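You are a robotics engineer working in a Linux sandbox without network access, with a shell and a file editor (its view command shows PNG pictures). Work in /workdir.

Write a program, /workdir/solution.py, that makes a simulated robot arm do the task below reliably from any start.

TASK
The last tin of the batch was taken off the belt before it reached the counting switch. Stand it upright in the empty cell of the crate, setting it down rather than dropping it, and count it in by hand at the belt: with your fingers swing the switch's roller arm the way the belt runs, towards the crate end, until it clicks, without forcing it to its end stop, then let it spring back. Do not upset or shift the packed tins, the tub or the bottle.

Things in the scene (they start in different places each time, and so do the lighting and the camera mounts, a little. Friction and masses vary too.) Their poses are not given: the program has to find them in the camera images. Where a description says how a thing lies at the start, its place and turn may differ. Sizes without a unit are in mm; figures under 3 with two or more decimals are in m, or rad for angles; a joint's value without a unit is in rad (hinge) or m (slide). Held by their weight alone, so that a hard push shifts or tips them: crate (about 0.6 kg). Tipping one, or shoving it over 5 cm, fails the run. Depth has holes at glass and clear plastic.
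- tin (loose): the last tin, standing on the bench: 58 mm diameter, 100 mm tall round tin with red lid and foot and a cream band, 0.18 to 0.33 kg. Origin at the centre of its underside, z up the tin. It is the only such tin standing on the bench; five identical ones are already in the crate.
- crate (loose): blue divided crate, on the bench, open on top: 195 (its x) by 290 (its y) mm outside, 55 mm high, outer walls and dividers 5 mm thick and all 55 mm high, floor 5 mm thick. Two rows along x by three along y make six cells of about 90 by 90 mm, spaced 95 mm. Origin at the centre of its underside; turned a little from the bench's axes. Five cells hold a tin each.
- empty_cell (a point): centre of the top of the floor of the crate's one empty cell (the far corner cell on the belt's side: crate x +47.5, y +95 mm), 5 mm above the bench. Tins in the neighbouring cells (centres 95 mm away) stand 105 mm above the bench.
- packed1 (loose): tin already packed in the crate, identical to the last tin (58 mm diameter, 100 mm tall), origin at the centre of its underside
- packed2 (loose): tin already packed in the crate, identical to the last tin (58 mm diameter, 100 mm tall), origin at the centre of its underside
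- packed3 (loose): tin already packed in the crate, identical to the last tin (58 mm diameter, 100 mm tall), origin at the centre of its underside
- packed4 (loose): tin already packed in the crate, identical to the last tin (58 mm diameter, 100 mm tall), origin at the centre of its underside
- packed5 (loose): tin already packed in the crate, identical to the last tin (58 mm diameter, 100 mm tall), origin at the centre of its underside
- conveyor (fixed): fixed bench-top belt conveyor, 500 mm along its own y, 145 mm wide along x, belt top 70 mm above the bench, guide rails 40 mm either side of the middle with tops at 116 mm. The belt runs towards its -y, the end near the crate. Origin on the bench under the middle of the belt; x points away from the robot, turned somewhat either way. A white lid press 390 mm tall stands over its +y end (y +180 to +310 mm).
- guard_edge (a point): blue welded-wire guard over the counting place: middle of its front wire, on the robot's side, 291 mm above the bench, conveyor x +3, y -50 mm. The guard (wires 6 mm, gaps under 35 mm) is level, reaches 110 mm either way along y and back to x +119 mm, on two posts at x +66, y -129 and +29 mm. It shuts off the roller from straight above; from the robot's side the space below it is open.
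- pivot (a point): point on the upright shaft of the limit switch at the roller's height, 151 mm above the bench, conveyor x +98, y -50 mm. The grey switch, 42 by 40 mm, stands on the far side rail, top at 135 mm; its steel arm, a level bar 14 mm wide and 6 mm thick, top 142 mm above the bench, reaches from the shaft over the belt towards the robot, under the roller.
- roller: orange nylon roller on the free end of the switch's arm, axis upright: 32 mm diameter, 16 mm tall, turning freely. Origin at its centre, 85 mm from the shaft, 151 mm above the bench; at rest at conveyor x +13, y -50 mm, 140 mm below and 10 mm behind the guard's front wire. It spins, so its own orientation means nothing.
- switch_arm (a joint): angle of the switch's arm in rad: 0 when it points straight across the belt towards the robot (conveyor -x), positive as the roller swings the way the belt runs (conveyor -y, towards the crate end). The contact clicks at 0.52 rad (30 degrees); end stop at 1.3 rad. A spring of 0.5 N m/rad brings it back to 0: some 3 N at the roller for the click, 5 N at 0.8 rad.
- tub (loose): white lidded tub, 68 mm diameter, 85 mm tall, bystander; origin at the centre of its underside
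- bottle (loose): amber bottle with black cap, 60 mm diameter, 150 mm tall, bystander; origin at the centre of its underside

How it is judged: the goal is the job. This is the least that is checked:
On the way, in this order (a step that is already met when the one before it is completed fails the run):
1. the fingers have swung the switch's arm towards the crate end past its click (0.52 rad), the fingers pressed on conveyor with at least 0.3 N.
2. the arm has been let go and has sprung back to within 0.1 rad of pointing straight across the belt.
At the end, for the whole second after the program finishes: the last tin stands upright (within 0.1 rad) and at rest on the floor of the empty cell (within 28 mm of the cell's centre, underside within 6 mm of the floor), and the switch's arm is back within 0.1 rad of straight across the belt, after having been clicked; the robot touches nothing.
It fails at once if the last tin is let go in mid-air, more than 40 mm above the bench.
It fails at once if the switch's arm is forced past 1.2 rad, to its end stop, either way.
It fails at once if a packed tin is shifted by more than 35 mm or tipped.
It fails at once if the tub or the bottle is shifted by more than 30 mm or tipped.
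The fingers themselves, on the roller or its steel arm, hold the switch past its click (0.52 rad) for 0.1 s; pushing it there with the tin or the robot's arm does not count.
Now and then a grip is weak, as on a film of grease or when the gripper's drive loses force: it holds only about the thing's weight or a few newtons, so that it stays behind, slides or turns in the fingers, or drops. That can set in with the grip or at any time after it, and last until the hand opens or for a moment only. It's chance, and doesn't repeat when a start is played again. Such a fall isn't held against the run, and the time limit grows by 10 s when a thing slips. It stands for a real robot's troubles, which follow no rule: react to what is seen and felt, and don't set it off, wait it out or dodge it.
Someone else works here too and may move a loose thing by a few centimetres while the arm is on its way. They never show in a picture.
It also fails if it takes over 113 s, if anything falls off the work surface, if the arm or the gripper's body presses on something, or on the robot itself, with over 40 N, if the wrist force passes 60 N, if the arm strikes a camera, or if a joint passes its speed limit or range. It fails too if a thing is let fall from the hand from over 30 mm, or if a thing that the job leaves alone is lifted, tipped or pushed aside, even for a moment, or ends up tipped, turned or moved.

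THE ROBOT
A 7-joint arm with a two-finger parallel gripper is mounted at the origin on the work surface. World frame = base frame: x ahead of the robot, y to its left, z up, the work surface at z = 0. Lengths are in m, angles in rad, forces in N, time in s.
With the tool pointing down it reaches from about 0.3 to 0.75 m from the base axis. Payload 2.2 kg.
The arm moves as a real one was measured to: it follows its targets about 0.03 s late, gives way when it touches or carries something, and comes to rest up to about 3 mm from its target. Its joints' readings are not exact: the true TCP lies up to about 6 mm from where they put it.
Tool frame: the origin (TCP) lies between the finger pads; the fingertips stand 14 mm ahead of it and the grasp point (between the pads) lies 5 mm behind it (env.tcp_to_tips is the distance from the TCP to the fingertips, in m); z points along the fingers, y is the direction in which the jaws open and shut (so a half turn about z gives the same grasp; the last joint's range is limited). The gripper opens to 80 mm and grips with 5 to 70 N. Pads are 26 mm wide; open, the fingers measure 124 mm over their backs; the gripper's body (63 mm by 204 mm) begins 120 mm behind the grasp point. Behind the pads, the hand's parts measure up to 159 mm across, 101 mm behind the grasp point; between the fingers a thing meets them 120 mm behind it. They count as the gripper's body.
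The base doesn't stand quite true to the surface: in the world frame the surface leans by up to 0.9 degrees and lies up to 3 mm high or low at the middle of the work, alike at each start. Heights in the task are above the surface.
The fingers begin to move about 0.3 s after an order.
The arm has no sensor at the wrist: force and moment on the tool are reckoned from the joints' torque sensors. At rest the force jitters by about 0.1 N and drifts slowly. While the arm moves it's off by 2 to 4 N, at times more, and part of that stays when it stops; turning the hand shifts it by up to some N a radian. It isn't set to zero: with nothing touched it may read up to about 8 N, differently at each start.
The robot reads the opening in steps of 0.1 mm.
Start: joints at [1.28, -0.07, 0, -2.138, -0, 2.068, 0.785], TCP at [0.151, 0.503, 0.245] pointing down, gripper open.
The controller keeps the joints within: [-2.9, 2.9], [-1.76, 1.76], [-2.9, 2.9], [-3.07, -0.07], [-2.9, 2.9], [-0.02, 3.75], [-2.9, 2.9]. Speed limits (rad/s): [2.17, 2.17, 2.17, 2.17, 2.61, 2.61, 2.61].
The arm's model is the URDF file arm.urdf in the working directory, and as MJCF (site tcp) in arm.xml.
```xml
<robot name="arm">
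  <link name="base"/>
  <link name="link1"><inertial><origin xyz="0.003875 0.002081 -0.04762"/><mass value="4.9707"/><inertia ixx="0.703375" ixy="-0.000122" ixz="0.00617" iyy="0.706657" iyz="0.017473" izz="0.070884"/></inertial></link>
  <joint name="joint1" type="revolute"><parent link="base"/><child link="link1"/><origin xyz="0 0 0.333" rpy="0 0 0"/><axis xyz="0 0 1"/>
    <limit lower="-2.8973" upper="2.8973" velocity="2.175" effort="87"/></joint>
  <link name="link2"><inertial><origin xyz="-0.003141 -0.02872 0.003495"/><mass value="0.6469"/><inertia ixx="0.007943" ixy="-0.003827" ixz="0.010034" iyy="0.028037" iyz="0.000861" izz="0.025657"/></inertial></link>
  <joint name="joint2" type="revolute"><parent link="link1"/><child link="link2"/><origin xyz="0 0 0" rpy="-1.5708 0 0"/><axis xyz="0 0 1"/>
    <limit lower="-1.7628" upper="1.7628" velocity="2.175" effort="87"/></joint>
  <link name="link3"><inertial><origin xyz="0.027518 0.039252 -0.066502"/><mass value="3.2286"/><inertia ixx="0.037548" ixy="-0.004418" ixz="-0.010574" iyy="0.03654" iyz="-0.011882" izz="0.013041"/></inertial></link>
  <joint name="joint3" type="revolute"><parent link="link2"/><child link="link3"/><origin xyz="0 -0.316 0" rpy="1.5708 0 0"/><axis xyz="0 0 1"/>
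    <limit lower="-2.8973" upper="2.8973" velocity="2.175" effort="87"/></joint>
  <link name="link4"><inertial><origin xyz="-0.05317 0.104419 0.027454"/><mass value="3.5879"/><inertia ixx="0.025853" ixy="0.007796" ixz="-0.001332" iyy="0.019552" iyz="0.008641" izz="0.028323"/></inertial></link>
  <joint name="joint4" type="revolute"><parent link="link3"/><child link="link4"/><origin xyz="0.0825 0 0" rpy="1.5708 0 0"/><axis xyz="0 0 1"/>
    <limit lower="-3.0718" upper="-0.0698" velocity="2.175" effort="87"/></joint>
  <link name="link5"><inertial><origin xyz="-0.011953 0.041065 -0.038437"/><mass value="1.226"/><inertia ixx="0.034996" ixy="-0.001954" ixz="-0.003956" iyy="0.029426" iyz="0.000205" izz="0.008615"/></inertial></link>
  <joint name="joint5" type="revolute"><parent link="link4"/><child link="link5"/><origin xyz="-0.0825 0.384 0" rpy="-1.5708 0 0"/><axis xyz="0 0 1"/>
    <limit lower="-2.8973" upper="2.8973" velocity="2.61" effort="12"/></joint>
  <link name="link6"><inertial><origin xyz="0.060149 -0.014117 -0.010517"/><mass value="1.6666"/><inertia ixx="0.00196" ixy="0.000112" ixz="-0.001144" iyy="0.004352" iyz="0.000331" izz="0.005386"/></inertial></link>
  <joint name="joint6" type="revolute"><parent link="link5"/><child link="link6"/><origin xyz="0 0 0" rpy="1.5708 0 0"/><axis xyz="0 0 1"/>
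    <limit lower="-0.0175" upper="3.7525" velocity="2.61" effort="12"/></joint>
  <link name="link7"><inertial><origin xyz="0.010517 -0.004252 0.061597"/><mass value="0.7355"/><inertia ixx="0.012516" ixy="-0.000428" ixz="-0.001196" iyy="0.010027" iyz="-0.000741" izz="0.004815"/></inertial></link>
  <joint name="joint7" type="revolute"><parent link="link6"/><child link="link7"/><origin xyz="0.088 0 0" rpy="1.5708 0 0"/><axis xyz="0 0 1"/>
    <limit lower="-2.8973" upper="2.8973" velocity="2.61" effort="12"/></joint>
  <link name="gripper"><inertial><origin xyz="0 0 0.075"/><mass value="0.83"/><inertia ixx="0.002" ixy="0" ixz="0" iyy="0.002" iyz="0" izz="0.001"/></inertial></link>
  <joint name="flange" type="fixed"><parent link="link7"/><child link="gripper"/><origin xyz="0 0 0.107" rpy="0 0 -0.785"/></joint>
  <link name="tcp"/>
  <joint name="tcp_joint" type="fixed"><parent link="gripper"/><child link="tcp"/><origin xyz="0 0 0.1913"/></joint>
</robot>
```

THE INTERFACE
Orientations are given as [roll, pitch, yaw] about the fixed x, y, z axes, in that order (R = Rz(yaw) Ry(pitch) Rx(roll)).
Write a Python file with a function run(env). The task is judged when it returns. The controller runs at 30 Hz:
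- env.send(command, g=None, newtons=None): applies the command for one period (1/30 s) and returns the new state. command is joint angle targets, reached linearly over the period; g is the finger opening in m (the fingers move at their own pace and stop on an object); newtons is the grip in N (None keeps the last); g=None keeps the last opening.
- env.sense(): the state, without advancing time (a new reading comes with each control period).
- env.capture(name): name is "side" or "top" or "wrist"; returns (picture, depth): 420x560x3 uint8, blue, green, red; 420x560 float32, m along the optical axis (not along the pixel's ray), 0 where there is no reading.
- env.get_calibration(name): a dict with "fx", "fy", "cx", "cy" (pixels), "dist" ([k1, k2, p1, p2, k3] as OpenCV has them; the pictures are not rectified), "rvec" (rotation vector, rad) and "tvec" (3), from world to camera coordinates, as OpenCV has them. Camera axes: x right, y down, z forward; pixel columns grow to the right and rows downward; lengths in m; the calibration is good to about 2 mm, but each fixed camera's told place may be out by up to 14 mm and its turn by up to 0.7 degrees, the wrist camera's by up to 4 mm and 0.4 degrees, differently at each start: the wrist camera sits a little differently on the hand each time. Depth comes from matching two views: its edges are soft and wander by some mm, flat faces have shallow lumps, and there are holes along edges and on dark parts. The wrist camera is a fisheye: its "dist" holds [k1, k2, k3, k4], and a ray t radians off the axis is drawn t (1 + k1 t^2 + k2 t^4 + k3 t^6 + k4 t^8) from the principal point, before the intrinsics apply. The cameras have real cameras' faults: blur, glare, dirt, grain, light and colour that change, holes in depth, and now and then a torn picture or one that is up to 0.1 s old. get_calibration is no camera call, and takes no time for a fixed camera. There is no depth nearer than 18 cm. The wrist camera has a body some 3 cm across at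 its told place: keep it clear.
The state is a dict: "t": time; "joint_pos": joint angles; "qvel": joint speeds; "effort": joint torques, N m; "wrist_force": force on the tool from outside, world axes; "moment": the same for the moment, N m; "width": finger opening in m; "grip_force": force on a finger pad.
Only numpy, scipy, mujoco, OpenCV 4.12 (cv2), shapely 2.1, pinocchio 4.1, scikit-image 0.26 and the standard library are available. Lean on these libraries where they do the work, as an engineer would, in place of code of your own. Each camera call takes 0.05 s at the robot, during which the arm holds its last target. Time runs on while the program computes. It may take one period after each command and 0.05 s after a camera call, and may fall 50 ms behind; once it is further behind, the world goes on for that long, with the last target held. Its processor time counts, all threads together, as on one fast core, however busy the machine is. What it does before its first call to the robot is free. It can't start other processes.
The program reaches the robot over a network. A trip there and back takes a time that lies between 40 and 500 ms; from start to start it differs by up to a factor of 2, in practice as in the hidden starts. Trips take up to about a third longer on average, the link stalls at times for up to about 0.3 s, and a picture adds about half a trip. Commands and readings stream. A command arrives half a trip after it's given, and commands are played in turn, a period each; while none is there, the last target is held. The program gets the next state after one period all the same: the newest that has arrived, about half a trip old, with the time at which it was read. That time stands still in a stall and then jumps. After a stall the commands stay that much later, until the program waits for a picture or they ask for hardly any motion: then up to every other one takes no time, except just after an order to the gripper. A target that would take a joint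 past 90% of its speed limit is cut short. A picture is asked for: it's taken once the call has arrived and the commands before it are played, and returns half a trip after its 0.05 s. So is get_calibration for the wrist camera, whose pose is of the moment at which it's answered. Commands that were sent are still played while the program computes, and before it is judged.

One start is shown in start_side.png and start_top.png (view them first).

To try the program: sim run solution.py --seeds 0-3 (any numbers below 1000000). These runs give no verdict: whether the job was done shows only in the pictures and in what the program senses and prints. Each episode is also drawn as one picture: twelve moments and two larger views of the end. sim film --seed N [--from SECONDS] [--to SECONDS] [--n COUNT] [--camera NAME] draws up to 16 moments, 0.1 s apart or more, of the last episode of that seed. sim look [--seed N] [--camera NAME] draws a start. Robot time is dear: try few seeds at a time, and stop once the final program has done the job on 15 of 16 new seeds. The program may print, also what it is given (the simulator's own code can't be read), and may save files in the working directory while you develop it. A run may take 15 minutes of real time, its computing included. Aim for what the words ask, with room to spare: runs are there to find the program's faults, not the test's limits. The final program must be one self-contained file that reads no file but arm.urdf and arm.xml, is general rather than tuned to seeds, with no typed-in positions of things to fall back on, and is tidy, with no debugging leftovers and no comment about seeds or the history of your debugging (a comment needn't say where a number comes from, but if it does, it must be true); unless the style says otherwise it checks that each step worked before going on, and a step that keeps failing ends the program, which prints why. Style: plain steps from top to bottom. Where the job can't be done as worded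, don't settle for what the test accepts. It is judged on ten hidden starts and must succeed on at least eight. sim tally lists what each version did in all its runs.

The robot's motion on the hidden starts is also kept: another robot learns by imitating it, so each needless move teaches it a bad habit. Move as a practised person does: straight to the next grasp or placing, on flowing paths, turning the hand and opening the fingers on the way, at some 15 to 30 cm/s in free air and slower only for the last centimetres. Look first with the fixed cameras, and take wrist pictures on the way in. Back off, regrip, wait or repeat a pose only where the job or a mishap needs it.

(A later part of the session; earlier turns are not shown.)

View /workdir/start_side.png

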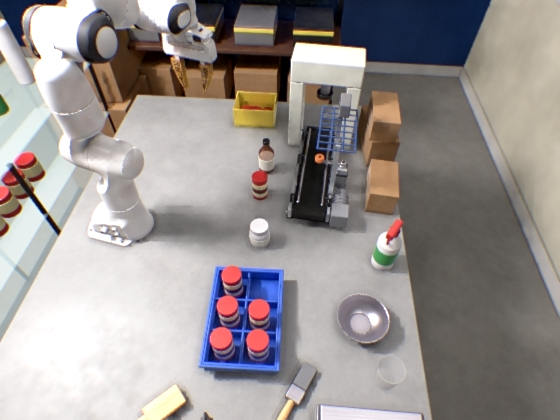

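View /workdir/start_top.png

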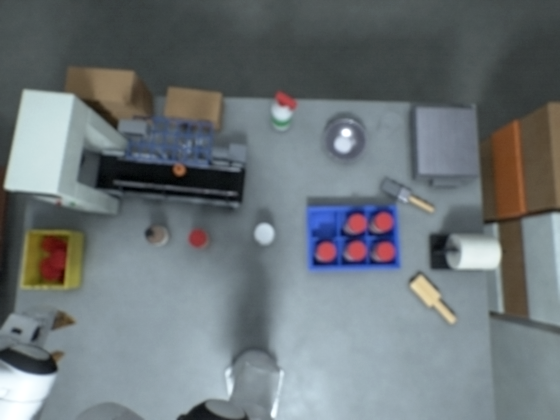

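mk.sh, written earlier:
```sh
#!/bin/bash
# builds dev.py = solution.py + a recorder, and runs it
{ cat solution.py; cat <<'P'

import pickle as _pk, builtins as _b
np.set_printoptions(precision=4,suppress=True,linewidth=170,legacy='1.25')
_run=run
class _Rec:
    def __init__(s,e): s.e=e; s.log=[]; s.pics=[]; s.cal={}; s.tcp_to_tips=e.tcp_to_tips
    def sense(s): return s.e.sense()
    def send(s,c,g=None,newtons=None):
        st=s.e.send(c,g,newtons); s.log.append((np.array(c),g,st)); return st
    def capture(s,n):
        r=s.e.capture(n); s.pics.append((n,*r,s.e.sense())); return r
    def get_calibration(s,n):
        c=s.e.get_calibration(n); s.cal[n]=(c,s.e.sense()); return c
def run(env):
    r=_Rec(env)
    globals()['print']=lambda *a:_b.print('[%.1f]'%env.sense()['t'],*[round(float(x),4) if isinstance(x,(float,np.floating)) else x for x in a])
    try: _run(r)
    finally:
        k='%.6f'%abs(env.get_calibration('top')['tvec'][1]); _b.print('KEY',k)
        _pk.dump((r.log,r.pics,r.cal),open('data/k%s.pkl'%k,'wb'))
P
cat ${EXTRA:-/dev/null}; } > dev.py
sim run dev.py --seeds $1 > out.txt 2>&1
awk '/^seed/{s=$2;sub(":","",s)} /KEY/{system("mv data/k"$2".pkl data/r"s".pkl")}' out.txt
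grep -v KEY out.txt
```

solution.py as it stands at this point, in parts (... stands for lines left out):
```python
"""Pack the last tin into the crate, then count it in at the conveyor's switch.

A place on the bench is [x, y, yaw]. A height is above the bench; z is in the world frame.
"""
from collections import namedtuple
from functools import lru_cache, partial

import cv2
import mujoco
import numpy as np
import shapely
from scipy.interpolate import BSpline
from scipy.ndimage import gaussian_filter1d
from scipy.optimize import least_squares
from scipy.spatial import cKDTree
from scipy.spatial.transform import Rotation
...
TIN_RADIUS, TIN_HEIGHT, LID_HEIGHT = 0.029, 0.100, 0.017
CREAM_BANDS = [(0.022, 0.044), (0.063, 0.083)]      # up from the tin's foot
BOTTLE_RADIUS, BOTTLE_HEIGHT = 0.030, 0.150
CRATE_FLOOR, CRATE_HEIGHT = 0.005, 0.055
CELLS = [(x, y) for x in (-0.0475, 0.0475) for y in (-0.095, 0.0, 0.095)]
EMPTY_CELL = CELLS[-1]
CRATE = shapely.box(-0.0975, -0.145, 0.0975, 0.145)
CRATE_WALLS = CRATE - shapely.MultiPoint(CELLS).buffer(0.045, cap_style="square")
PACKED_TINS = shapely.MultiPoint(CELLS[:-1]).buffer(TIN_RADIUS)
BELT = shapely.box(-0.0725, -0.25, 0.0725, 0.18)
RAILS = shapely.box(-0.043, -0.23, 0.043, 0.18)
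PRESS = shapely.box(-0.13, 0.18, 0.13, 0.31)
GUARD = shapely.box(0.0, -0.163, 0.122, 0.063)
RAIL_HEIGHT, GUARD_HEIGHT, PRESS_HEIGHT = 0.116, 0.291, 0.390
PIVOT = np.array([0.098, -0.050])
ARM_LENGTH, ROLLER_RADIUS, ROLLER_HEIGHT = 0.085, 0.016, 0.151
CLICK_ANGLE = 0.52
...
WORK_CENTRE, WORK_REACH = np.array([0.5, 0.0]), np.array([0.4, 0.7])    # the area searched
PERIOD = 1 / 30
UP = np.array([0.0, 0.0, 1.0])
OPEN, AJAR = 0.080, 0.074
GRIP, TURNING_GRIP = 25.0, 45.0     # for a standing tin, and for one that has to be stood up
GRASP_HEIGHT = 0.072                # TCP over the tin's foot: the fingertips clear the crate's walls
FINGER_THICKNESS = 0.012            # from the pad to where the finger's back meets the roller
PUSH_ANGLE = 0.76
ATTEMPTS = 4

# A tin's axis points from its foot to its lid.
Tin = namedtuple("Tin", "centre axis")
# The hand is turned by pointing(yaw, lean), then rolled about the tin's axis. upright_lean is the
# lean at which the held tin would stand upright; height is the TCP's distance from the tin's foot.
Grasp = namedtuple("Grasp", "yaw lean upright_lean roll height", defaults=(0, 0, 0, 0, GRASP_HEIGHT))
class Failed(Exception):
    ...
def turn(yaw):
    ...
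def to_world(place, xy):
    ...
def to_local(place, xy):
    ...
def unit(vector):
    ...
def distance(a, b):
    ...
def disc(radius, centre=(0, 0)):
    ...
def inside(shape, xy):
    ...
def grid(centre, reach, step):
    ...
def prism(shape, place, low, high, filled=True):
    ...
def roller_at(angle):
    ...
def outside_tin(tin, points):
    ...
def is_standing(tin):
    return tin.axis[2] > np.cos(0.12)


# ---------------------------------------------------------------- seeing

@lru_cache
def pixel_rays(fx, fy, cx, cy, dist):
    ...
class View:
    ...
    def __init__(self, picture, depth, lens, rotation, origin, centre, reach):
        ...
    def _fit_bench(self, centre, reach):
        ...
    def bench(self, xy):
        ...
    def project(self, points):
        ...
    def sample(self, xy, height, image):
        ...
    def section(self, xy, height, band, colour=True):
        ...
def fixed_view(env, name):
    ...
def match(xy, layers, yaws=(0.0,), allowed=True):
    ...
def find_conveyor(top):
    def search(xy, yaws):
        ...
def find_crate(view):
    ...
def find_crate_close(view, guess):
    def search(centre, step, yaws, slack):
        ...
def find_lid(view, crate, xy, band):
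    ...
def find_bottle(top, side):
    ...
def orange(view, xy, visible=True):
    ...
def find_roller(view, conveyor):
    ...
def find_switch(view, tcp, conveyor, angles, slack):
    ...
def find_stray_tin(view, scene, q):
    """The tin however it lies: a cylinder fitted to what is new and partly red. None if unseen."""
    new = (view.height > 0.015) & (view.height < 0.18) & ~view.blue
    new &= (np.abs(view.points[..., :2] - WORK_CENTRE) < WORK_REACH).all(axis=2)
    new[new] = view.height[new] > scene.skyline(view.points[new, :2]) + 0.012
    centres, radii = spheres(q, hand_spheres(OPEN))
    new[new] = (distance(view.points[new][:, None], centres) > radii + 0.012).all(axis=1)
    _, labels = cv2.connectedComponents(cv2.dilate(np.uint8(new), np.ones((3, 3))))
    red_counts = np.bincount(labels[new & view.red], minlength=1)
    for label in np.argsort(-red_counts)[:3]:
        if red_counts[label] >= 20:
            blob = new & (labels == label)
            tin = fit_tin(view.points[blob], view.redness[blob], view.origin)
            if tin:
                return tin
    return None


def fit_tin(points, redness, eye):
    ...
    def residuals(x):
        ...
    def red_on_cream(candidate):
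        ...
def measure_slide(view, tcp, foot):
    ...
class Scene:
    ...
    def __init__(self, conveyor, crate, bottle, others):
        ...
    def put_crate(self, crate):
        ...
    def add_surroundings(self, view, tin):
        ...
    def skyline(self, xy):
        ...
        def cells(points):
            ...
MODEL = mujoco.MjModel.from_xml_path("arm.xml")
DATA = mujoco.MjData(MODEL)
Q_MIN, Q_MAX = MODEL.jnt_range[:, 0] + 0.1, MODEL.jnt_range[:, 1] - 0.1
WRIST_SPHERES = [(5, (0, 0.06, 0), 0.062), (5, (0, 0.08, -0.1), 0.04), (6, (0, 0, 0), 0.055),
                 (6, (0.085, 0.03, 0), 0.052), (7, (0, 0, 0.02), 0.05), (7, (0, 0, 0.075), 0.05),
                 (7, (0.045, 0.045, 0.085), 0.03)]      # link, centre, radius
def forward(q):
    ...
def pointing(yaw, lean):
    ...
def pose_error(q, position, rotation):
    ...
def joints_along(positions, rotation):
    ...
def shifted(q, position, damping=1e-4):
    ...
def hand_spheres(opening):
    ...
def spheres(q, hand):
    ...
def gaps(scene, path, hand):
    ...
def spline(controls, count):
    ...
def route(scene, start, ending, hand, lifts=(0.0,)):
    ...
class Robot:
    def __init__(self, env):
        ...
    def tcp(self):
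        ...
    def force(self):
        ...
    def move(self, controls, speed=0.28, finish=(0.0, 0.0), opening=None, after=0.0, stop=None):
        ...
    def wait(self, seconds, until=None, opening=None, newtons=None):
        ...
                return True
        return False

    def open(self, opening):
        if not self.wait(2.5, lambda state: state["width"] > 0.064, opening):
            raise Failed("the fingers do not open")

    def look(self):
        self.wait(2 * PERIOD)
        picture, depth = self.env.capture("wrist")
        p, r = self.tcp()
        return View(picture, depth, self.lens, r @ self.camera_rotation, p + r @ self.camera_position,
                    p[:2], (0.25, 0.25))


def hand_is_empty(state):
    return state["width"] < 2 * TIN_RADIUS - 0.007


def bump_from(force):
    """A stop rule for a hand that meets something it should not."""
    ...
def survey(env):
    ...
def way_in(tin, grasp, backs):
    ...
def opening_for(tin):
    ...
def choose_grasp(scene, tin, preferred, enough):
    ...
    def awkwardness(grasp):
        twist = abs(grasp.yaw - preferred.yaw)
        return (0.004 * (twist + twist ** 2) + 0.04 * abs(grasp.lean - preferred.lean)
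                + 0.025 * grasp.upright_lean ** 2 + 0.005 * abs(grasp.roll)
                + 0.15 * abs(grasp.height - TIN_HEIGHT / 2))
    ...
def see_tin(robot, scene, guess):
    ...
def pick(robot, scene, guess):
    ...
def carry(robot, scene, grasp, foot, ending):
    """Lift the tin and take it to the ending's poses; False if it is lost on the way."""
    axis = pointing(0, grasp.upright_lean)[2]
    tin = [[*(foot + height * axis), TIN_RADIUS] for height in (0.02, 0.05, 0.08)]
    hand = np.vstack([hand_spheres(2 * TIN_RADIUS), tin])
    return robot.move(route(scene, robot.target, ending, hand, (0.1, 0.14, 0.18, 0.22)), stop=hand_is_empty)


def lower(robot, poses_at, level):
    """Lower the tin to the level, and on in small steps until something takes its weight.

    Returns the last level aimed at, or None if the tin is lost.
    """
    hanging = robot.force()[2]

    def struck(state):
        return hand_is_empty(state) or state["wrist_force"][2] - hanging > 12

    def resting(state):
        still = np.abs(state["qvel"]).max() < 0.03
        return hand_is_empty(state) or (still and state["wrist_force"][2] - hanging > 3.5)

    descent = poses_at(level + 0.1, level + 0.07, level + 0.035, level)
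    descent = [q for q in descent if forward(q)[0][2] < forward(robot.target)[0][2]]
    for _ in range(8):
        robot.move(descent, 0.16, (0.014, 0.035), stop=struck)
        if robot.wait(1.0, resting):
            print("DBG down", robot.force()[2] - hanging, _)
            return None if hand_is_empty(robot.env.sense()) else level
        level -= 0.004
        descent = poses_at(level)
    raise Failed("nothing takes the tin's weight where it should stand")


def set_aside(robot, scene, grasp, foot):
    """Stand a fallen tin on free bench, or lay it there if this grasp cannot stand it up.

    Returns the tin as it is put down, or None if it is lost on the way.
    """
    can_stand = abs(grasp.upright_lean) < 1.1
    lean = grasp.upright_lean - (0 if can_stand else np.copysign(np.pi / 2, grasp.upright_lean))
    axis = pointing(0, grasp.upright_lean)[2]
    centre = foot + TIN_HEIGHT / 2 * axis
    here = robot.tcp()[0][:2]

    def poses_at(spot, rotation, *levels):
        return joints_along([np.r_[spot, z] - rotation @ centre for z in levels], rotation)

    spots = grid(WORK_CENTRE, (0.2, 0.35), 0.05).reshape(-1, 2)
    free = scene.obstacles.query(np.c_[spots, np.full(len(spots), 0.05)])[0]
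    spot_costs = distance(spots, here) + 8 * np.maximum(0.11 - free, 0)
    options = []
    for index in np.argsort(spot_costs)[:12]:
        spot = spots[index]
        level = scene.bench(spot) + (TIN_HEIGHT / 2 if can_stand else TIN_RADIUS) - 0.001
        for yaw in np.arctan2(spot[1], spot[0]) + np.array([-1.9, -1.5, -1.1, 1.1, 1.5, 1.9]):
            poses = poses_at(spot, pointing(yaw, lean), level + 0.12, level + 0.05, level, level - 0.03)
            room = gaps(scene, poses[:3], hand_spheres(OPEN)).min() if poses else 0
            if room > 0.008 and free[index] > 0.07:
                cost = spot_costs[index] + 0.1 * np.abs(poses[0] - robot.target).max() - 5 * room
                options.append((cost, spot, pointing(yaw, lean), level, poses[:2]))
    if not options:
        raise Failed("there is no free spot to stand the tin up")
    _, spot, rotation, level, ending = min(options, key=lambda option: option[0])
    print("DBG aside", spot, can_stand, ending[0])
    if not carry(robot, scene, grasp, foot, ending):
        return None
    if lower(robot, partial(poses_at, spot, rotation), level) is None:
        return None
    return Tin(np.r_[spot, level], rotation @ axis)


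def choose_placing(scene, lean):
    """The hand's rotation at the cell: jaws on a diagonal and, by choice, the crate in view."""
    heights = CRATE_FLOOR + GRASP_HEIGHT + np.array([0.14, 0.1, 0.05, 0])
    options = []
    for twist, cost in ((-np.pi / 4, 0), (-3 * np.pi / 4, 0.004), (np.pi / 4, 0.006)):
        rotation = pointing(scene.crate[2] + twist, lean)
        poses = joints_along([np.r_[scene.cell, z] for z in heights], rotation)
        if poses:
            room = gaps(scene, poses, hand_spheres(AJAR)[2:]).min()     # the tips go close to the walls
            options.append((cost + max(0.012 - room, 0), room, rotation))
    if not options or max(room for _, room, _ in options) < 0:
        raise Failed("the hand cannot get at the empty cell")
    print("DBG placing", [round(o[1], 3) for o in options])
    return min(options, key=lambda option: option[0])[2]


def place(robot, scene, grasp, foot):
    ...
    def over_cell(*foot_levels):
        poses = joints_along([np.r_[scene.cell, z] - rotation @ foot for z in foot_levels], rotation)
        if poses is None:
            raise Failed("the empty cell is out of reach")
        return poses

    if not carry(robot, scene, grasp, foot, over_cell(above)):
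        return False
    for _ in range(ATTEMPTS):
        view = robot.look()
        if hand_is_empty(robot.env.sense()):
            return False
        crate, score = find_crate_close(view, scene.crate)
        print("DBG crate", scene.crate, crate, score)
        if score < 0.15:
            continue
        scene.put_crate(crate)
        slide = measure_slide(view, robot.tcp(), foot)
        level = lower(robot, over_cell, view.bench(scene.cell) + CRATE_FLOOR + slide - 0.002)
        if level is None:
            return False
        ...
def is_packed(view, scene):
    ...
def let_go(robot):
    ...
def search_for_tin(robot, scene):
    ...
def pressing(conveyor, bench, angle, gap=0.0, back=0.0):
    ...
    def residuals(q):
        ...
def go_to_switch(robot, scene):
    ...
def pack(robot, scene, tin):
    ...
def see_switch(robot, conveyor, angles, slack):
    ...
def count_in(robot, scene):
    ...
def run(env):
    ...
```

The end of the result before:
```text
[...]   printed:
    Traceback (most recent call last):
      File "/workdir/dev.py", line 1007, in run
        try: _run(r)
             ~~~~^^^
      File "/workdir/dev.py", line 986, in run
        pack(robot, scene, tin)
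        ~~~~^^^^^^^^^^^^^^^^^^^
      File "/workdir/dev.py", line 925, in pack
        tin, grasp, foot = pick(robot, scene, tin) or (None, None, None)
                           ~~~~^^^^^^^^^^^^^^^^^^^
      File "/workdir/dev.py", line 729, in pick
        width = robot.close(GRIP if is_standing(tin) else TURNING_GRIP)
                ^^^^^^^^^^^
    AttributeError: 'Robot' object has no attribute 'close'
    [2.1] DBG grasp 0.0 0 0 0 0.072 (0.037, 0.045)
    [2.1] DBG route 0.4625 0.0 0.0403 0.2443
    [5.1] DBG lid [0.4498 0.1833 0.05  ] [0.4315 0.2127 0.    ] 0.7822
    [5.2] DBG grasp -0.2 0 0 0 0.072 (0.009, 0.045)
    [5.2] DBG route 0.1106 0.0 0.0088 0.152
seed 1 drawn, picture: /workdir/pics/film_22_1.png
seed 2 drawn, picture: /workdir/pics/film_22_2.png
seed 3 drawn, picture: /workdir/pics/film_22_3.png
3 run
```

```bash
cd /workdir; grep -q 'def close' solution.py || python3 - <<'E'
s=open('solution.py').read()
s=s.replace('''    def look(self):''','''    def close(self, newtons):
        """Close the fingers until they stop, and return their opening."""
        readings = []

        def stopped(state):
            readings.append(state)
            earlier = [old["width"] for old in readings if old["t"] < state["t"] - 0.06]
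            return state["width"] < 0.07 and earlier and abs(earlier[-1] - state["width"]) < 0.0005
        self.wait(3.0, stopped, 0.0, newtons)
        return readings[-1]["width"]

    def look(self):''')
open('solution.py','w').write(s)
E
grep -c 'def close' solution.py; EXTRA=drop.py ./mk.sh 1-3 | grep -v -e survey -e bottle -e 'DBG arc'
```

```text
1
seed 1: ran (89.61 s, 2.4 s of it while the program computed)
  peaks (forces smoothed over 0.04 s; joint_speed as a share of its limit): {'wrist_N': 10.42, 'joint_speed': 0.71}
  printed:
    [2.2] DBG grasp 0.2 0 0 0 0.072 (0.03, 0.042)
    [2.2] DBG route 0.4388 0.0 0.045 0.2443
    [5.1] DBG lid [0.4393 0.2071 0.05  ] [0.4411 0.2059 0.    ] 0.9298
    [5.2] DBG grasp 0.2 0 0 0 0.072 (0.03, 0.041)
    [7.4] DBG grip 0.0557 24.9943
    [7.4] DBG placing [0.022, 0.022, 0.022]
    [7.5] DBG route 0.5897 0.0 -0.0074 0.2357
    [9.3] The tin is not in the hand; looking for it.
    [10.2] DBG recover wrist Tin(centre=array([0.4548, 0.2553, 0.0271]), axis=array([ 0.0723, -0.9974,  0.0034]))
    [10.2] DBG route 0.3735 0.0 0.0364 0.2329
    [13.0] DBG lid [0.4548 0.2553 0.0271] [0.3908 0.1264 0.    ] 0.1123
    [13.1] DBG stray Tin(centre=array([0.4521, 0.2438, 0.0233]), axis=array([ 0.0874, -0.9962,  0.0037]))
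    [13.3] DBG grasp -1.4832 -0.1671 1.4 0.2 0.035 (0.001, 0.034)
    [13.3] DBG route 0.1761 0.0006 0.0011 0.1871
    [16.7] DBG grip 0.0552 44.9542
    [16.7] The tin has fallen over; standing it up.
    [16.8] DBG aside [0.4 0.3] False [ 0.6055 -0.0254  0.     -2.3892  0.243   2.3984  2.4705]
    [16.8] DBG route 0.2241 0.0053 -0.0005 0.1379
    [21.0] DBG down 7.4037 1
    [23.1] DBG route 0.0589 0.0 0.045 0.1835
    [25.2] DBG lid [0.4    0.3    0.0235] [0.307 0.226 0.   ] 0.0935
    [25.3] DBG stray Tin(centre=array([0.3976, 0.2998, 0.0231]), axis=array([ 0.3172, -0.9483,  0.0024]))
    [25.4] DBG grasp -1.248 -0.3684 1.2 0 0.055 (0.013, 0.035)
    [25.4] DBG route 0.1896 0.0 0.0133 0.1835
    [28.2] DBG grip 0.0552 44.9991
    [28.2] The tin has fallen over; standing it up.
    [28.2] DBG aside [0.4 0.3] False [ 0.4848 -0.0374 -0.     -2.4274  0.543   2.379   2.1271]
    [28.2] DBG route 0.1811 0.0 -0.0003 0.1379
    [32.3] DBG down 5.51 1
    [34.4] DBG route 0.0635 0.0 0.045 0.183
    [36.1] DBG lid [0.4   0.3   0.023] [0.3031 0.223  0.    ] 0.1069
    [36.3] DBG stray Tin(centre=array([0.3977, 0.2987, 0.0232]), axis=array([ 0.3067, -0.9518,  0.0035]))
    [36.3] DBG grasp -1.2591 -0.3673 1.2 0 0.055 (0.013, 0.035)
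    [36.3] DBG route 0.1893 0.0 0.0133 0.183
    [39.1] DBG grip 0.0552 44.9995
    [39.1] The tin has fallen over; standing it up.
    [39.2] DBG aside [0.4 0.3] False [ 0.485  -0.0373 -0.     -2.4275  0.5431  2.3792  2.1272]
    [39.2] DBG route 0.181 0.0 -0.0003 0.1379
    [43.2] DBG down 7.4271 1
    [45.2] DBG route 0.0635 0.0 0.045 0.1829
    [47.1] DBG lid [0.4    0.3    0.0229] [0.304  0.2221 0.    ] 0.1022
    [47.2] DBG stray Tin(centre=array([0.3976, 0.2986, 0.0233]), axis=array([ 0.3118, -0.9502,  0.003 ]))
    [47.2] DBG grasp -1.2537 -0.3678 1.2 0 0.055 (0.013, 0.035)
    [47.2] DBG route 0.1892 0.0 0.0134 0.1829
    [50.0] DBG grip 0.0552 44.9994
    [50.0] The tin has fallen over; standing it up.
    [50.1] DBG aside [0.4 0.3] False [ 0.4845 -0.0376 -0.     -2.4275  0.5429  2.3788  2.1269]
    [50.1] DBG route 0.1811 0.0 -0.0002 0.138
    [52.8] DBG down 8.9261 0
    [54.8] DBG route 0.0636 0.0 0.045 0.183
    [56.6] DBG lid [0.4   0.3   0.023] [0.303  0.2219 0.    ] 0.1113
    [56.8] DBG stray Tin(centre=array([0.3974, 0.2978, 0.0231]), axis=array([ 0.302 , -0.9533, -0.0012]))
    [56.8] DBG grasp -1.264 -0.372 1.2 0 0.055 (0.013, 0.035)
    [56.8] DBG route 0.1895 0.0 0.0133 0.183
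    [59.6] DBG grip 0.054 44.9996
    [59.6] The tin has fallen over; standing it up.
    [59.6] DBG aside [0.4 0.3] False [ 0.4849 -0.0374 -0.     -2.4274  0.543   2.379   2.1272]
    [59.6] DBG route 0.1812 0.0 -0.0003 0.1379
    [63.7] DBG down 4.8316 1
    [65.8] DBG route 0.0635 0.0 0.045 0.1829
    [67.5] DBG lid [0.4    0.3    0.0229] [0.3031 0.222  0.    ] 0.1074
    [67.6] DBG stray Tin(centre=array([0.3973, 0.299 , 0.0231]), axis=array([ 0.3069, -0.9517,  0.0007]))
    [67.6] DBG grasp -1.2588 -0.3701 1.2 0 0.055 (0.013, 0.035)
    [67.6] DBG route 0.1891 0.0 0.0133 0.1829
    [70.6] DBG grip 0.054 44.9996
    [70.6] The tin has fallen over; standing it up.
    [70.6] DBG aside [0.4 0.3] False [ 0.4849 -0.0373 -0.     -2.4275  0.5431  2.3791  2.1271]
    [70.6] DBG route 0.1811 0.0 -0.0003 0.1379
    [74.7] DBG down 8.7401 1
    [76.7] DBG route 0.0635 0.0 0.045 0.1829
    [78.7] DBG lid [0.4    0.3    0.0229] [0.3031 0.2221 0.    ] 0.1131
    [78.7] DBG stray Tin(centre=array([0.3976, 0.2976, 0.0231]), axis=array([ 0.3066, -0.9518, -0.0004]))
    [78.8] DBG grasp -1.2592 -0.3712 1.2 0 0.055 (0.013, 0.034)
    [78.8] DBG route 0.1897 0.0 0.0133 0.1829
    [81.6] DBG grip 0.054 44.9999
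    [81.6] The tin has fallen over; standing it up.
    [81.7] DBG aside [0.4 0.3] False [ 0.4849 -0.0375 -0.     -2.4274  0.543   2.379   2.1273]
    [81.7] DBG route 0.1812 0.0 -0.0003 0.1379
    [85.8] DBG down 7.2822 1
    [87.8] Stopped: the tin is still not packed after several tries.
seed 2: ran (12.21 s, 0.68 s of it while the program computed)
  peaks (forces smoothed over 0.04 s; joint_speed as a share of its limit): {'wrist_N': 3.93, 'joint_speed': 0.3}; upsets: ['tin was moved 19 mm at 4.5 s']
  printed:
    [2.1] DBG grasp 0.2 0 0 0 0.072 (0.027, 0.041)
    [2.1] DBG route 0.5068 0.0 0.0448 0.2446
    [5.4] DBG lid [0.4631 0.1341 0.05  ] [0.4642 0.1225 0.    ] 0.9374
    [5.5] DBG grasp 0.2 0 0 0 0.072 (0.015, 0.04)
    [7.7] DBG grip 0.0557 24.9943
    [7.7] DBG placing [0.022, 0.022]
    [7.8] DBG route 0.4503 0.003 -0.0091 0.2363
    [9.6] The tin is not in the hand; looking for it.
    [10.7] DBG recover wrist Tin(centre=array([ 0.8778, -0.0527,  0.1653]), axis=array([-0.3057, -0.938 ,  0.1632]))
    [10.7] Stopped: the tin has fallen out of reach.
seed 3: ran (83.54 s, 2.41 s of it while the program computed)
  peaks (forces smoothed over 0.04 s; joint_speed as a share of its limit): {'wrist_N': 14.0, 'joint_speed': 0.68}; upsets: ['tin was moved 25 mm at 3.7 s']
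  printed:
    [2.1] DBG grasp 0.0 0 0 0 0.072 (0.037, 0.045)
    [2.1] DBG route 0.4625 0.0 0.0403 0.2443
    [5.1] DBG lid [0.4498 0.1833 0.05  ] [0.4315 0.2127 0.    ] 0.7854
    [5.2] DBG grasp -0.2 0 0 0 0.072 (0.009, 0.045)
    [5.2] DBG route 0.1106 0.0 0.0087 0.152
    [7.6] DBG grip 0.0559 24.9737
    [7.6] DBG placing [0.022, 0.022]
    [7.6] DBG route 0.5268 0.0001 -0.0062 0.2179
    [9.7] The tin is not in the hand; looking for it.
    [10.5] DBG recover wrist None
    [11.4] DBG recover side Tin(centre=array([0.4327, 0.1235, 0.0134]), axis=array([ 0.191 , -0.9794,  0.0659]))
    [11.4] DBG route 0.3589 0.0074 0.0274 0.2419
    [14.0] DBG lid [0.4327 0.1235 0.0134] [0.391  0.0481 0.    ] 0.1889
    [14.1] DBG stray Tin(centre=array([0.4218, 0.1267, 0.0253]), axis=array([ 0.1473, -0.9891, -0.0024]))
    [14.3] DBG grasp 1.7186 0.1731 -1.4 0 0.035 (0.015, 0.027)
    [14.3] DBG route 0.1737 0.0011 0.0154 0.174
    [18.9] DBG grip 0.0552 44.9972
    [18.9] The tin has fallen over; standing it up.
    [18.9] DBG aside [0.3  0.15] False [ 0.3959 -0.4842 -0.     -2.8112  0.2029  2.2503 -1.3165]
    [18.9] DBG route 0.302 0.0 0.0021 0.1671
    [23.4] DBG down 11.5638 1
    [25.5] DBG route 0.054 0.0 0.045 0.187
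    [28.7] DBG lid [0.3   0.15  0.027] [0.3821 0.0518 0.    ] 0.1614
    [28.8] DBG stray Tin(centre=array([0.3014, 0.1477, 0.0263]), axis=array([ 0.7134, -0.7006, -0.0137]))
    [28.9] DBG grasp -0.7764 -0.1845 1.4 -0.2 0.055 (0.009, 0.032)
    [28.9] DBG route 0.1973 0.0 0.0089 0.187
    [31.7] DBG grip 0.0552 44.9992
    [31.7] The tin has fallen over; standing it up.
    [31.8] DBG aside [0.3  0.15] False [ 0.3514 -0.4307 -0.     -2.7647  0.1807  2.2313  1.6544]
    [31.8] DBG route 0.1812 0.0 0.0027 0.1408
    [35.9] DBG down 11.0747 1
    [37.8] DBG route 0.0671 0.0 0.045 0.186
    [39.5] DBG lid [0.3   0.15  0.026] [0.3822 0.0515 0.    ] 0.1606
    [39.6] DBG stray Tin(centre=array([0.3004, 0.1484, 0.0263]), axis=array([ 0.8061, -0.5916, -0.0125]))
    [39.7] DBG grasp -0.6331 -0.3833 1.2 -0.2 0.035 (0.009, 0.034)
    [39.7] DBG route 0.1949 0.0 0.0093 0.186
    [42.7] DBG grip 0.0552 44.9999
    [42.7] The tin has fallen over; standing it up.
    [42.8] DBG aside [0.3 0.2] False [ 0.4205 -0.263  -0.     -2.617   0.3438  2.0997  1.5048]
    [42.8] DBG route 0.2045 0.0 0.0026 0.1406
    [46.8] DBG down 7.7773 1
    [48.8] DBG route 0.0503 0.0 0.045 0.1858
    [50.4] DBG lid [0.3    0.2    0.0258] [0.206 0.118 0.   ] 0.087
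    [50.5] DBG stray Tin(centre=array([0.3001, 0.199 , 0.0259]), axis=array([ 0.8698, -0.4933, -0.0134]))
    [50.5] DBG grasp -0.5159 -0.5842 1.0 0 0.035 (0.016, 0.035)
    [50.5] DBG route 0.2005 0.0 0.0164 0.1858
    [53.5] DBG grip 0.0553 44.9929
    [53.5] The tin has fallen over; standing it up.
    [53.5] DBG aside [ 0.3 -0.1] True [-1.0705 -0.349   0.     -2.9302  1.0328  1.9123 -1.7834]
    [53.5] DBG route 0.4229 0.0 0.0023 0.1469
    [59.6] DBG down 8.5272 1
    [61.5] DBG grasp 0.0 -0.2 -0.2 0 0.072 (0.045, 0.045)
    [61.5] DBG route 0.0644 0.0 0.045 0.1763
    [64.5] DBG lid [ 0.3    -0.1     0.0482] [ 0.3017 -0.0991  0.    ] 0.914
    [64.6] DBG grasp 0.0 -0.2 -0.2 0 0.072 (0.045, 0.045)
    [66.7] DBG grip 0.0557 24.999
    [66.7] DBG placing [0.014, 0.027]
    [66.7] DBG route 0.4475 0.0 -0.0023 0.2314
    [69.9] DBG crate [ 0.5982 -0.2359 -0.1302] [ 0.598  -0.2294 -0.1395] 0.3706
    [69.9] DBG slide -0.002 3042.0
    [71.8] DBG down 5.9214 0
    [72.9] DBG route 0.4799 0.0216 0.0096 0.2066
    [76.0] DBG packed [ 0.0003 -0.0055] 0.6066
    [76.7] DBG switch [-0.005   0.0093] 0.0141 0.7207 0.0 [ 0.0797 -2.3222  1.3876]
    [79.6] DBG switch [-0.0024  0.0042] 0.8143 0.4104 2.0283 [-3.1941  1.9224  2.5638]
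    [82.0] DBG switch [ 0.0004 -0.0001] -0.0027 0.7199 0.0 [ 0.3006 -1.2819  2.3606]
    [82.0] The tin is packed and counted in: the switch swung to 0.81 rad and came back.
seed 1 drawn, picture: /workdir/pics/film_25_1.png
seed 2 drawn, picture: /workdir/pics/film_25_2.png
seed 3 drawn, picture: /workdir/pics/film_25_3.png
3 run
```

```bash
cd /workdir; python3 - <<'E'
s=open('solution.py').read()
def rep(a,b):
    global s
    assert a in s,a
    s=s.replace(a,b)
def between(a,b,new):
    global s
    i=s.index(a);j=s.index(b,i);s=s[:i]+new+s[j:]
rep('PUSH_ANGLE = 0.76\n','''STEEPEST_LEAN = 1.1                 # of the hand when it stands a tin on the bench
ARM_REACH = 0.78
PUSH_ANGLE = 0.76
''')
rep('''    new &= (np.abs(view.points[..., :2] - WORK_CENTRE) < WORK_REACH).all(axis=2)
''','''    new &= (np.abs(view.points[..., :2] - WORK_CENTRE) < WORK_REACH).all(axis=2)
''')
rep('''            if tin:
                return tin
    return None


def fit_tin''','''            if tin and distance(tin.centre[:2], 0) < ARM_REACH and tin.centre[2] < 0.15:
                return tin
    return None


def fit_tin''')
rep('''+ 0.15 * abs(grasp.height - TIN_HEIGHT / 2))''','''+ 0.4 * abs(grasp.height - TIN_HEIGHT / 2) + 0.06 * (abs(grasp.upright_lean) > STEEPEST_LEAN))''')
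rep('abs(grasp.upright_lean) < 1.1','abs(grasp.upright_lean) < STEEPEST_LEAN')
between('    spots = grid(WORK_CENTRE','    if not options:\n        raise Failed("there is no free','''    spots = grid(WORK_CENTRE, (0.15, 0.35), 0.05).reshape(-1, 2)
    free = scene.obstacles.query(np.c_[spots, np.full(len(spots), 0.05)])[0]
    spot_costs = distance(spots, here) + 8 * np.maximum(0.11 - free, 0)
    options = []
    for index in np.argsort(spot_costs)[:16]:
        spot = spots[index]
        level = scene.bench(spot) + (TIN_HEIGHT / 2 if can_stand else TIN_RADIUS)
        for yaw in np.arctan2(spot[1], spot[0]) + np.array([-2.3, -1.9, -1.5, -0.9, 0, 0.9, 1.5, 1.9, 2.3]):
            rotation = pointing(yaw, lean)
            poses = poses_at(spot, rotation, level + 0.12, level + 0.05, level)
            if poses and not can_stand:     # there must be room for the grasp that will stand it up
                side = np.sign(grasp.upright_lean)
                regrasp = Grasp(yaw, side * (1 - np.pi / 2), side, 0, TIN_HEIGHT / 2)
                way = way_in(Tin(np.r_[spot, level], rotation @ axis), regrasp, (0.12, 0.06, 0))
                poses = way and poses + way
            room = gaps(scene, poses, hand_spheres(OPEN)[2:]).min() if poses else 0
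            if room > 0.012 and free[index] > 0.07:
                cost = spot_costs[index] + 0.1 * np.abs(poses[0] - robot.target).max() - 5 * room
                options.append((cost, spot, rotation, level, poses[:2]))
''')
rep('partial(poses_at, spot, rotation), level) is None','partial(poses_at, spot, rotation), level - 0.003) is None')
rep('''        descent = poses_at(level)
''','''        descent = [shifted(robot.target, forward(robot.target)[0] - 0.004 * UP)]
''')
rep('''    descent = poses_at(level + 0.1, level + 0.07, level + 0.035, level)
    descent = [q for q in descent if forward(q)[0][2] < forward(robot.target)[0][2]]
''','')
between('def lower(','    hanging =','''def lower(robot, descent):
    """Follow the descent, then small steps, until something takes the tin's weight; False if it is lost."""
''')
rep('return None if hand_is_empty(robot.env.sense()) else level\n        level -= 0.004\n','return not hand_is_empty(robot.env.sense())\n')
rep('level + 0.12, level + 0.05, level)','level + 0.12, level + 0.03, level - 0.003)')
rep('rotation, level, poses[:2]))','rotation, level, poses))')
between('    _, spot, rotation, level, ending = min','def choose_placing','''    _, spot, rotation, level, poses = min(options, key=lambda option: option[0])
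    print("DBG aside", spot, can_stand, poses[0])
    if not carry(robot, scene, grasp, foot, poses[:2]):
        return None
    robot.wait(1.5, is_still)
    return Tin(np.r_[spot, level], rotation @ axis) if lower(robot, [poses[2]]) else None


''')
rep('''        still = np.abs(state["qvel"]).max() < 0.03
        return hand_is_empty(state) or (still and''','''        return hand_is_empty(state) or (is_still(state) and''')
rep('def hand_is_empty','''def is_still(state):
    return np.abs(state["qvel"]).max() < 0.03


def hand_is_empty''')
rep('''        level = lower(robot, over_cell, view.bench(scene.cell) + CRATE_FLOOR + slide - 0.002)
        if level is None:
''','''        level = view.bench(scene.cell) + CRATE_FLOOR + slide - 0.002
        if not lower(robot, over_cell(*np.linspace(above - 0.012, level, 4))):
''')
rep('import lru_cache, partial','import lru_cache')
open('solution.py','w').write(s)
E
EXTRA=drop.py ./mk.sh 1-3 | grep -v -e survey -e bottle -e 'DBG arc' -e 'DBG switch' -e placing
```

```text
seed 1: ran (58.5 s, 2.06 s of it while the program computed)
  peaks (forces smoothed over 0.04 s; joint_speed as a share of its limit): {'wrist_N': 11.35, 'joint_speed': 0.57}
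  printed:
    [2.0] DBG grasp 0.2 0 0 0 0.072 (0.031, 0.042)
    [2.0] DBG route 0.4411 0.0 0.045 0.2443
    [5.0] DBG lid [0.4392 0.2038 0.05  ] [0.4409 0.2058 0.    ] 0.9353
    [5.0] DBG grasp 0.2 0 0 0 0.072 (0.032, 0.041)
    [7.2] DBG grip 0.0557 24.9941
    [7.3] DBG route 0.5804 0.0013 -0.0073 0.2102
    [9.1] The tin is not in the hand; looking for it.
    [10.0] DBG recover wrist Tin(centre=array([0.4474, 0.2385, 0.0262]), axis=array([ 0.1911, -0.9816,  0.0003]))
    [10.0] DBG route 0.3641 0.0 0.0403 0.225
    [12.7] DBG lid [0.4474 0.2385 0.0262] [0.3874 0.1226 0.    ] 0.0914
    [12.8] DBG stray Tin(centre=array([0.4434, 0.2284, 0.0232]), axis=array([ 0.1902, -0.9817,  0.0034]))
    [13.0] DBG grasp -1.3794 -0.1674 1.4 0.2 0.035 (0.006, 0.027)
    [13.0] DBG route 0.1748 0.0016 0.0059 0.1862
    [16.2] DBG grip 0.0552 44.9468
    [16.2] The tin has fallen over; standing it up.
    [16.5] DBG aside [0.35 0.35] False [ 0.747  -0.0416  0.     -2.4048  0.2429  2.3978  2.4703]
    [16.5] DBG route 0.3032 0.0001 -0.0006 0.139
    [19.9] DBG down 12.8302 0
    [21.9] DBG route 0.0572 0.0 0.045 0.1847
    [23.9] DBG lid [0.35   0.35   0.0247] [0.2521 0.272  0.    ] 0.0783
    [24.0] DBG stray Tin(centre=array([0.3472, 0.3509, 0.023 ]), axis=array([ 0.4483, -0.8939, -0.001 ]))
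    [24.0] DBG grasp -1.1059 -0.5718 1.0 0 0.055 (0.013, 0.045)
    [24.1] DBG route 0.2024 0.0 0.0133 0.1847
    [27.1] DBG grip 0.0553 44.9954
    [27.1] The tin has fallen over; standing it up.
    [27.4] DBG aside [0.6 0. ] True [-0.3876  0.4837  0.     -1.8082  0.9442  1.7313 -1.5485]
    [27.5] DBG route 0.6393 0.0 -0.0006 0.218
    [34.1] DBG down 4.2609 1
    [36.0] DBG grasp 0.0 0 0 0 0.072 (0.045, 0.045)
    [36.0] DBG route 0.0618 0.0 0.045 0.1758
    [39.1] DBG lid [0.6   0.    0.045] [0.5995 0.001  0.    ] 0.9287
    [39.1] DBG grasp 0.0 0 0 0 0.072 (0.045, 0.045)
    [41.3] DBG grip 0.0557 24.9902
    [41.3] DBG route 0.3651 0.0 -0.0059 0.206
    [44.0] DBG crate [ 0.4621 -0.3683 -0.0329] [ 0.4667 -0.3645 -0.042 ] 0.3718
    [44.0] DBG slide 0.002 3236.0
    [46.0] DBG down 6.9805 0
    [46.9] DBG route 0.6699 0.0 0.0121 0.1969
    [50.8] DBG packed [-0.0071  0.0202] 0.7614
    [56.9] The tin is packed and counted in: the switch swung to 0.76 rad and came back.
seed 2: ran (62.31 s, 2.28 s of it while the program computed)
  peaks (forces smoothed over 0.04 s; joint_speed as a share of its limit): {'wrist_N': 12.57, 'joint_speed': 0.59}; upsets: ['tin was moved 19 mm at 4.4 s']
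  printed:
    [2.1] DBG grasp 0.2 0 0 0 0.072 (0.027, 0.041)
    [2.1] DBG route 0.5068 0.0 0.0448 0.2446
    [5.4] DBG lid [0.4631 0.1341 0.05  ] [0.464  0.1224 0.    ] 0.936
    [5.5] DBG grasp 0.2 0 0 0 0.072 (0.018, 0.04)
    [7.7] DBG grip 0.0557 24.9945
    [7.7] DBG route 0.4502 0.0027 -0.0092 0.2363
    [9.6] The tin is not in the hand; looking for it.
    [10.6] DBG recover wrist Tin(centre=array([ 0.4113, -0.273 ,  0.0372]), axis=array([-0.6403, -0.3243, -0.6964]))
    [10.6] DBG route 0.2483 0.0 0.045 0.2131
    [12.9] DBG lid [ 0.4113 -0.273   0.0372] [ 0.4016 -0.3483  0.    ] 0.0604
    [13.0] DBG stray Tin(centre=array([0.4572, 0.1622, 0.0233]), axis=array([ 0.0869, -0.9962,  0.0075]))
    [13.1] DBG grasp 1.6578 0.1633 -1.4 0.2 0.035 (0.003, 0.043)
    [13.2] DBG route 0.5931 0.0052 0.0032 0.2408
    [18.4] DBG grip 0.0552 44.9901
    [18.4] The tin has fallen over; standing it up.
    [18.7] DBG aside [0.35 0.2 ] False [ 0.466  -0.2901 -0.     -2.6617  0.2435  2.3597 -0.9423]
    [18.7] DBG route 0.2762 0.0075 -0.0003 0.1396
    [22.2] DBG down 6.8359 0
    [24.3] DBG route 0.0577 0.0 0.045 0.1855
    [27.4] DBG lid [0.35   0.2    0.0255] [0.255 0.118 0.   ] 0.0757
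    [27.5] DBG stray Tin(centre=array([0.3455, 0.1974, 0.0224]), axis=array([ 0.4255, -0.9049,  0.0013]))
    [27.6] DBG grasp 2.0103 0.5695 -1.0 -0.2 0.035 (0.005, 0.026)
    [27.6] DBG route 0.2007 0.0068 0.0054 0.1855
    [33.1] DBG grip 0.0553 44.9272
    [33.1] The tin has fallen over; standing it up.
    [33.2] DBG aside [0.35 0.2 ] True [ 1.084  -0.0498 -0.     -2.6263 -1.0631  1.9295  0.1953]
    [33.2] DBG route 0.2463 0.0 -0.0003 0.1393
    [37.3] DBG down 9.0528 0
    [39.3] DBG grasp 0.0 0 0 0 0.072 (0.045, 0.045)
    [39.3] DBG route 0.0686 0.0 0.045 0.1752
    [41.6] DBG lid [0.35  0.2   0.044] [0.3442 0.2027 0.    ] 0.9408
    [41.7] DBG grasp 0.0 0 0 0 0.072 (0.045, 0.045)
    [43.8] DBG grip 0.0559 24.9874
    [43.8] DBG route 0.5924 0.0 -0.0089 0.2635
    [47.5] DBG crate [ 0.5167 -0.2672 -0.1851] [ 0.502  -0.2723 -0.1895] 0.3594
    [47.5] DBG slide 0.0 3164.0
    [50.7] DBG down 3.8741 1
    [51.6] DBG route 0.4808 0.0 0.0075 0.1972
    [54.8] DBG packed [0.0142 0.0012] 0.7703
    [60.8] The tin is packed and counted in: the switch swung to 0.82 rad and came back.
seed 3: ran (59.45 s, 2.07 s of it while the program computed)
  peaks (forces smoothed over 0.04 s; joint_speed as a share of its limit): {'wrist_N': 15.0, 'joint_speed': 0.59}; upsets: ['tin was moved 25 mm at 3.6 s']
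  printed:
    [2.0] DBG grasp 0.0 0 0 0 0.072 (0.037, 0.045)
    [2.0] DBG route 0.4622 0.0 0.0404 0.2443
    [5.1] DBG lid [0.4498 0.1837 0.05  ] [0.4316 0.213  0.    ] 0.783
    [5.1] DBG grasp -0.2 0 0 0 0.072 (0.009, 0.045)
    [5.1] DBG route 0.1106 0.0 0.0088 0.152
    [7.6] DBG grip 0.0559 24.9726
    [7.7] DBG route 0.5268 0.0002 -0.0065 0.2179
    [9.7] The tin is not in the hand; looking for it.
    [10.6] DBG recover wrist None
    [11.4] DBG recover side Tin(centre=array([0.434 , 0.1242, 0.0143]), axis=array([ 0.1113, -0.9876,  0.1105]))
    [11.4] DBG route 0.358 0.0067 0.0274 0.2421
    [14.1] DBG lid [0.434  0.1242 0.0143] [0.3908 0.0481 0.    ] 0.1856
    [14.2] DBG stray Tin(centre=array([0.4212, 0.1246, 0.0253]), axis=array([ 0.1375, -0.9905, -0.0008]))
    [14.3] DBG grasp -1.4329 0.0284 1.6 0 0.055 (0.015, 0.033)
    [14.3] DBG route 0.1735 0.0 0.0153 0.1751
    [18.2] DBG grip 0.0552 44.9999
    [18.2] The tin has fallen over; standing it up.
    [18.4] DBG aside [ 0.35 -0.1 ] False [-0.2739 -0.429   0.     -2.7742 -0.0408  2.3467  2.318 ]
    [18.4] DBG route 0.5227 0.0 0.0018 0.2356
    [22.8] DBG down 16.2395 0
    [24.8] DBG route 0.0619 0.0 0.045 0.1876
    [27.4] DBG lid [ 0.35   -0.1     0.0276] [0.3879 0.0293 0.    ] 0.0973
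    [27.6] DBG stray Tin(centre=array([ 0.3488, -0.1004,  0.0275]), axis=array([-0.2043, -0.9789, -0.0068]))
    [27.6] DBG grasp 1.3651 0.7776 -0.8 0 0.055 (0.018, 0.045)
    [27.6] DBG route 0.2007 0.0 0.0181 0.1876
    [32.3] DBG grip 0.0553 44.9989
    [32.3] The tin has fallen over; standing it up.
    [32.4] DBG aside [ 0.35 -0.2 ] True [-0.1624 -0.4758  0.     -2.9037 -1.2014  2.3428 -0.2328]
    [32.4] DBG route 0.3166 0.0 0.0047 0.1681
    [36.7] DBG down 9.5285 0
    [38.6] DBG grasp 0.0 0 0 0 0.072 (0.045, 0.045)
    [38.6] DBG route 0.0614 0.0 0.045 0.181
    [41.0] DBG lid [ 0.35   -0.2     0.0487] [ 0.3513 -0.1979  0.    ] 0.9356
    [41.0] DBG grasp 0.0 0 0 0 0.072 (0.045, 0.045)
    [43.1] DBG grip 0.0557 25.0001
    [43.1] DBG route 0.4 0.0 -0.0038 0.2248
    [46.1] DBG crate [ 0.5982 -0.2354 -0.1302] [ 0.5974 -0.2282 -0.1416] 0.3606
    [46.1] DBG slide 0.0 3497.0
    [48.0] DBG down 6.324 0
    [49.1] DBG route 0.4753 0.0125 0.0104 0.2041
    [52.1] DBG packed [ 0.0019 -0.0052] 0.6852
    [57.9] The tin is packed and counted in: the switch swung to 0.81 rad and came back.
seed 1 drawn, picture: /workdir/pics/film_28_1.png
seed 2 drawn, picture: /workdir/pics/film_28_2.png
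seed 3 drawn, picture: /workdir/pics/film_28_3.png
3 run
```

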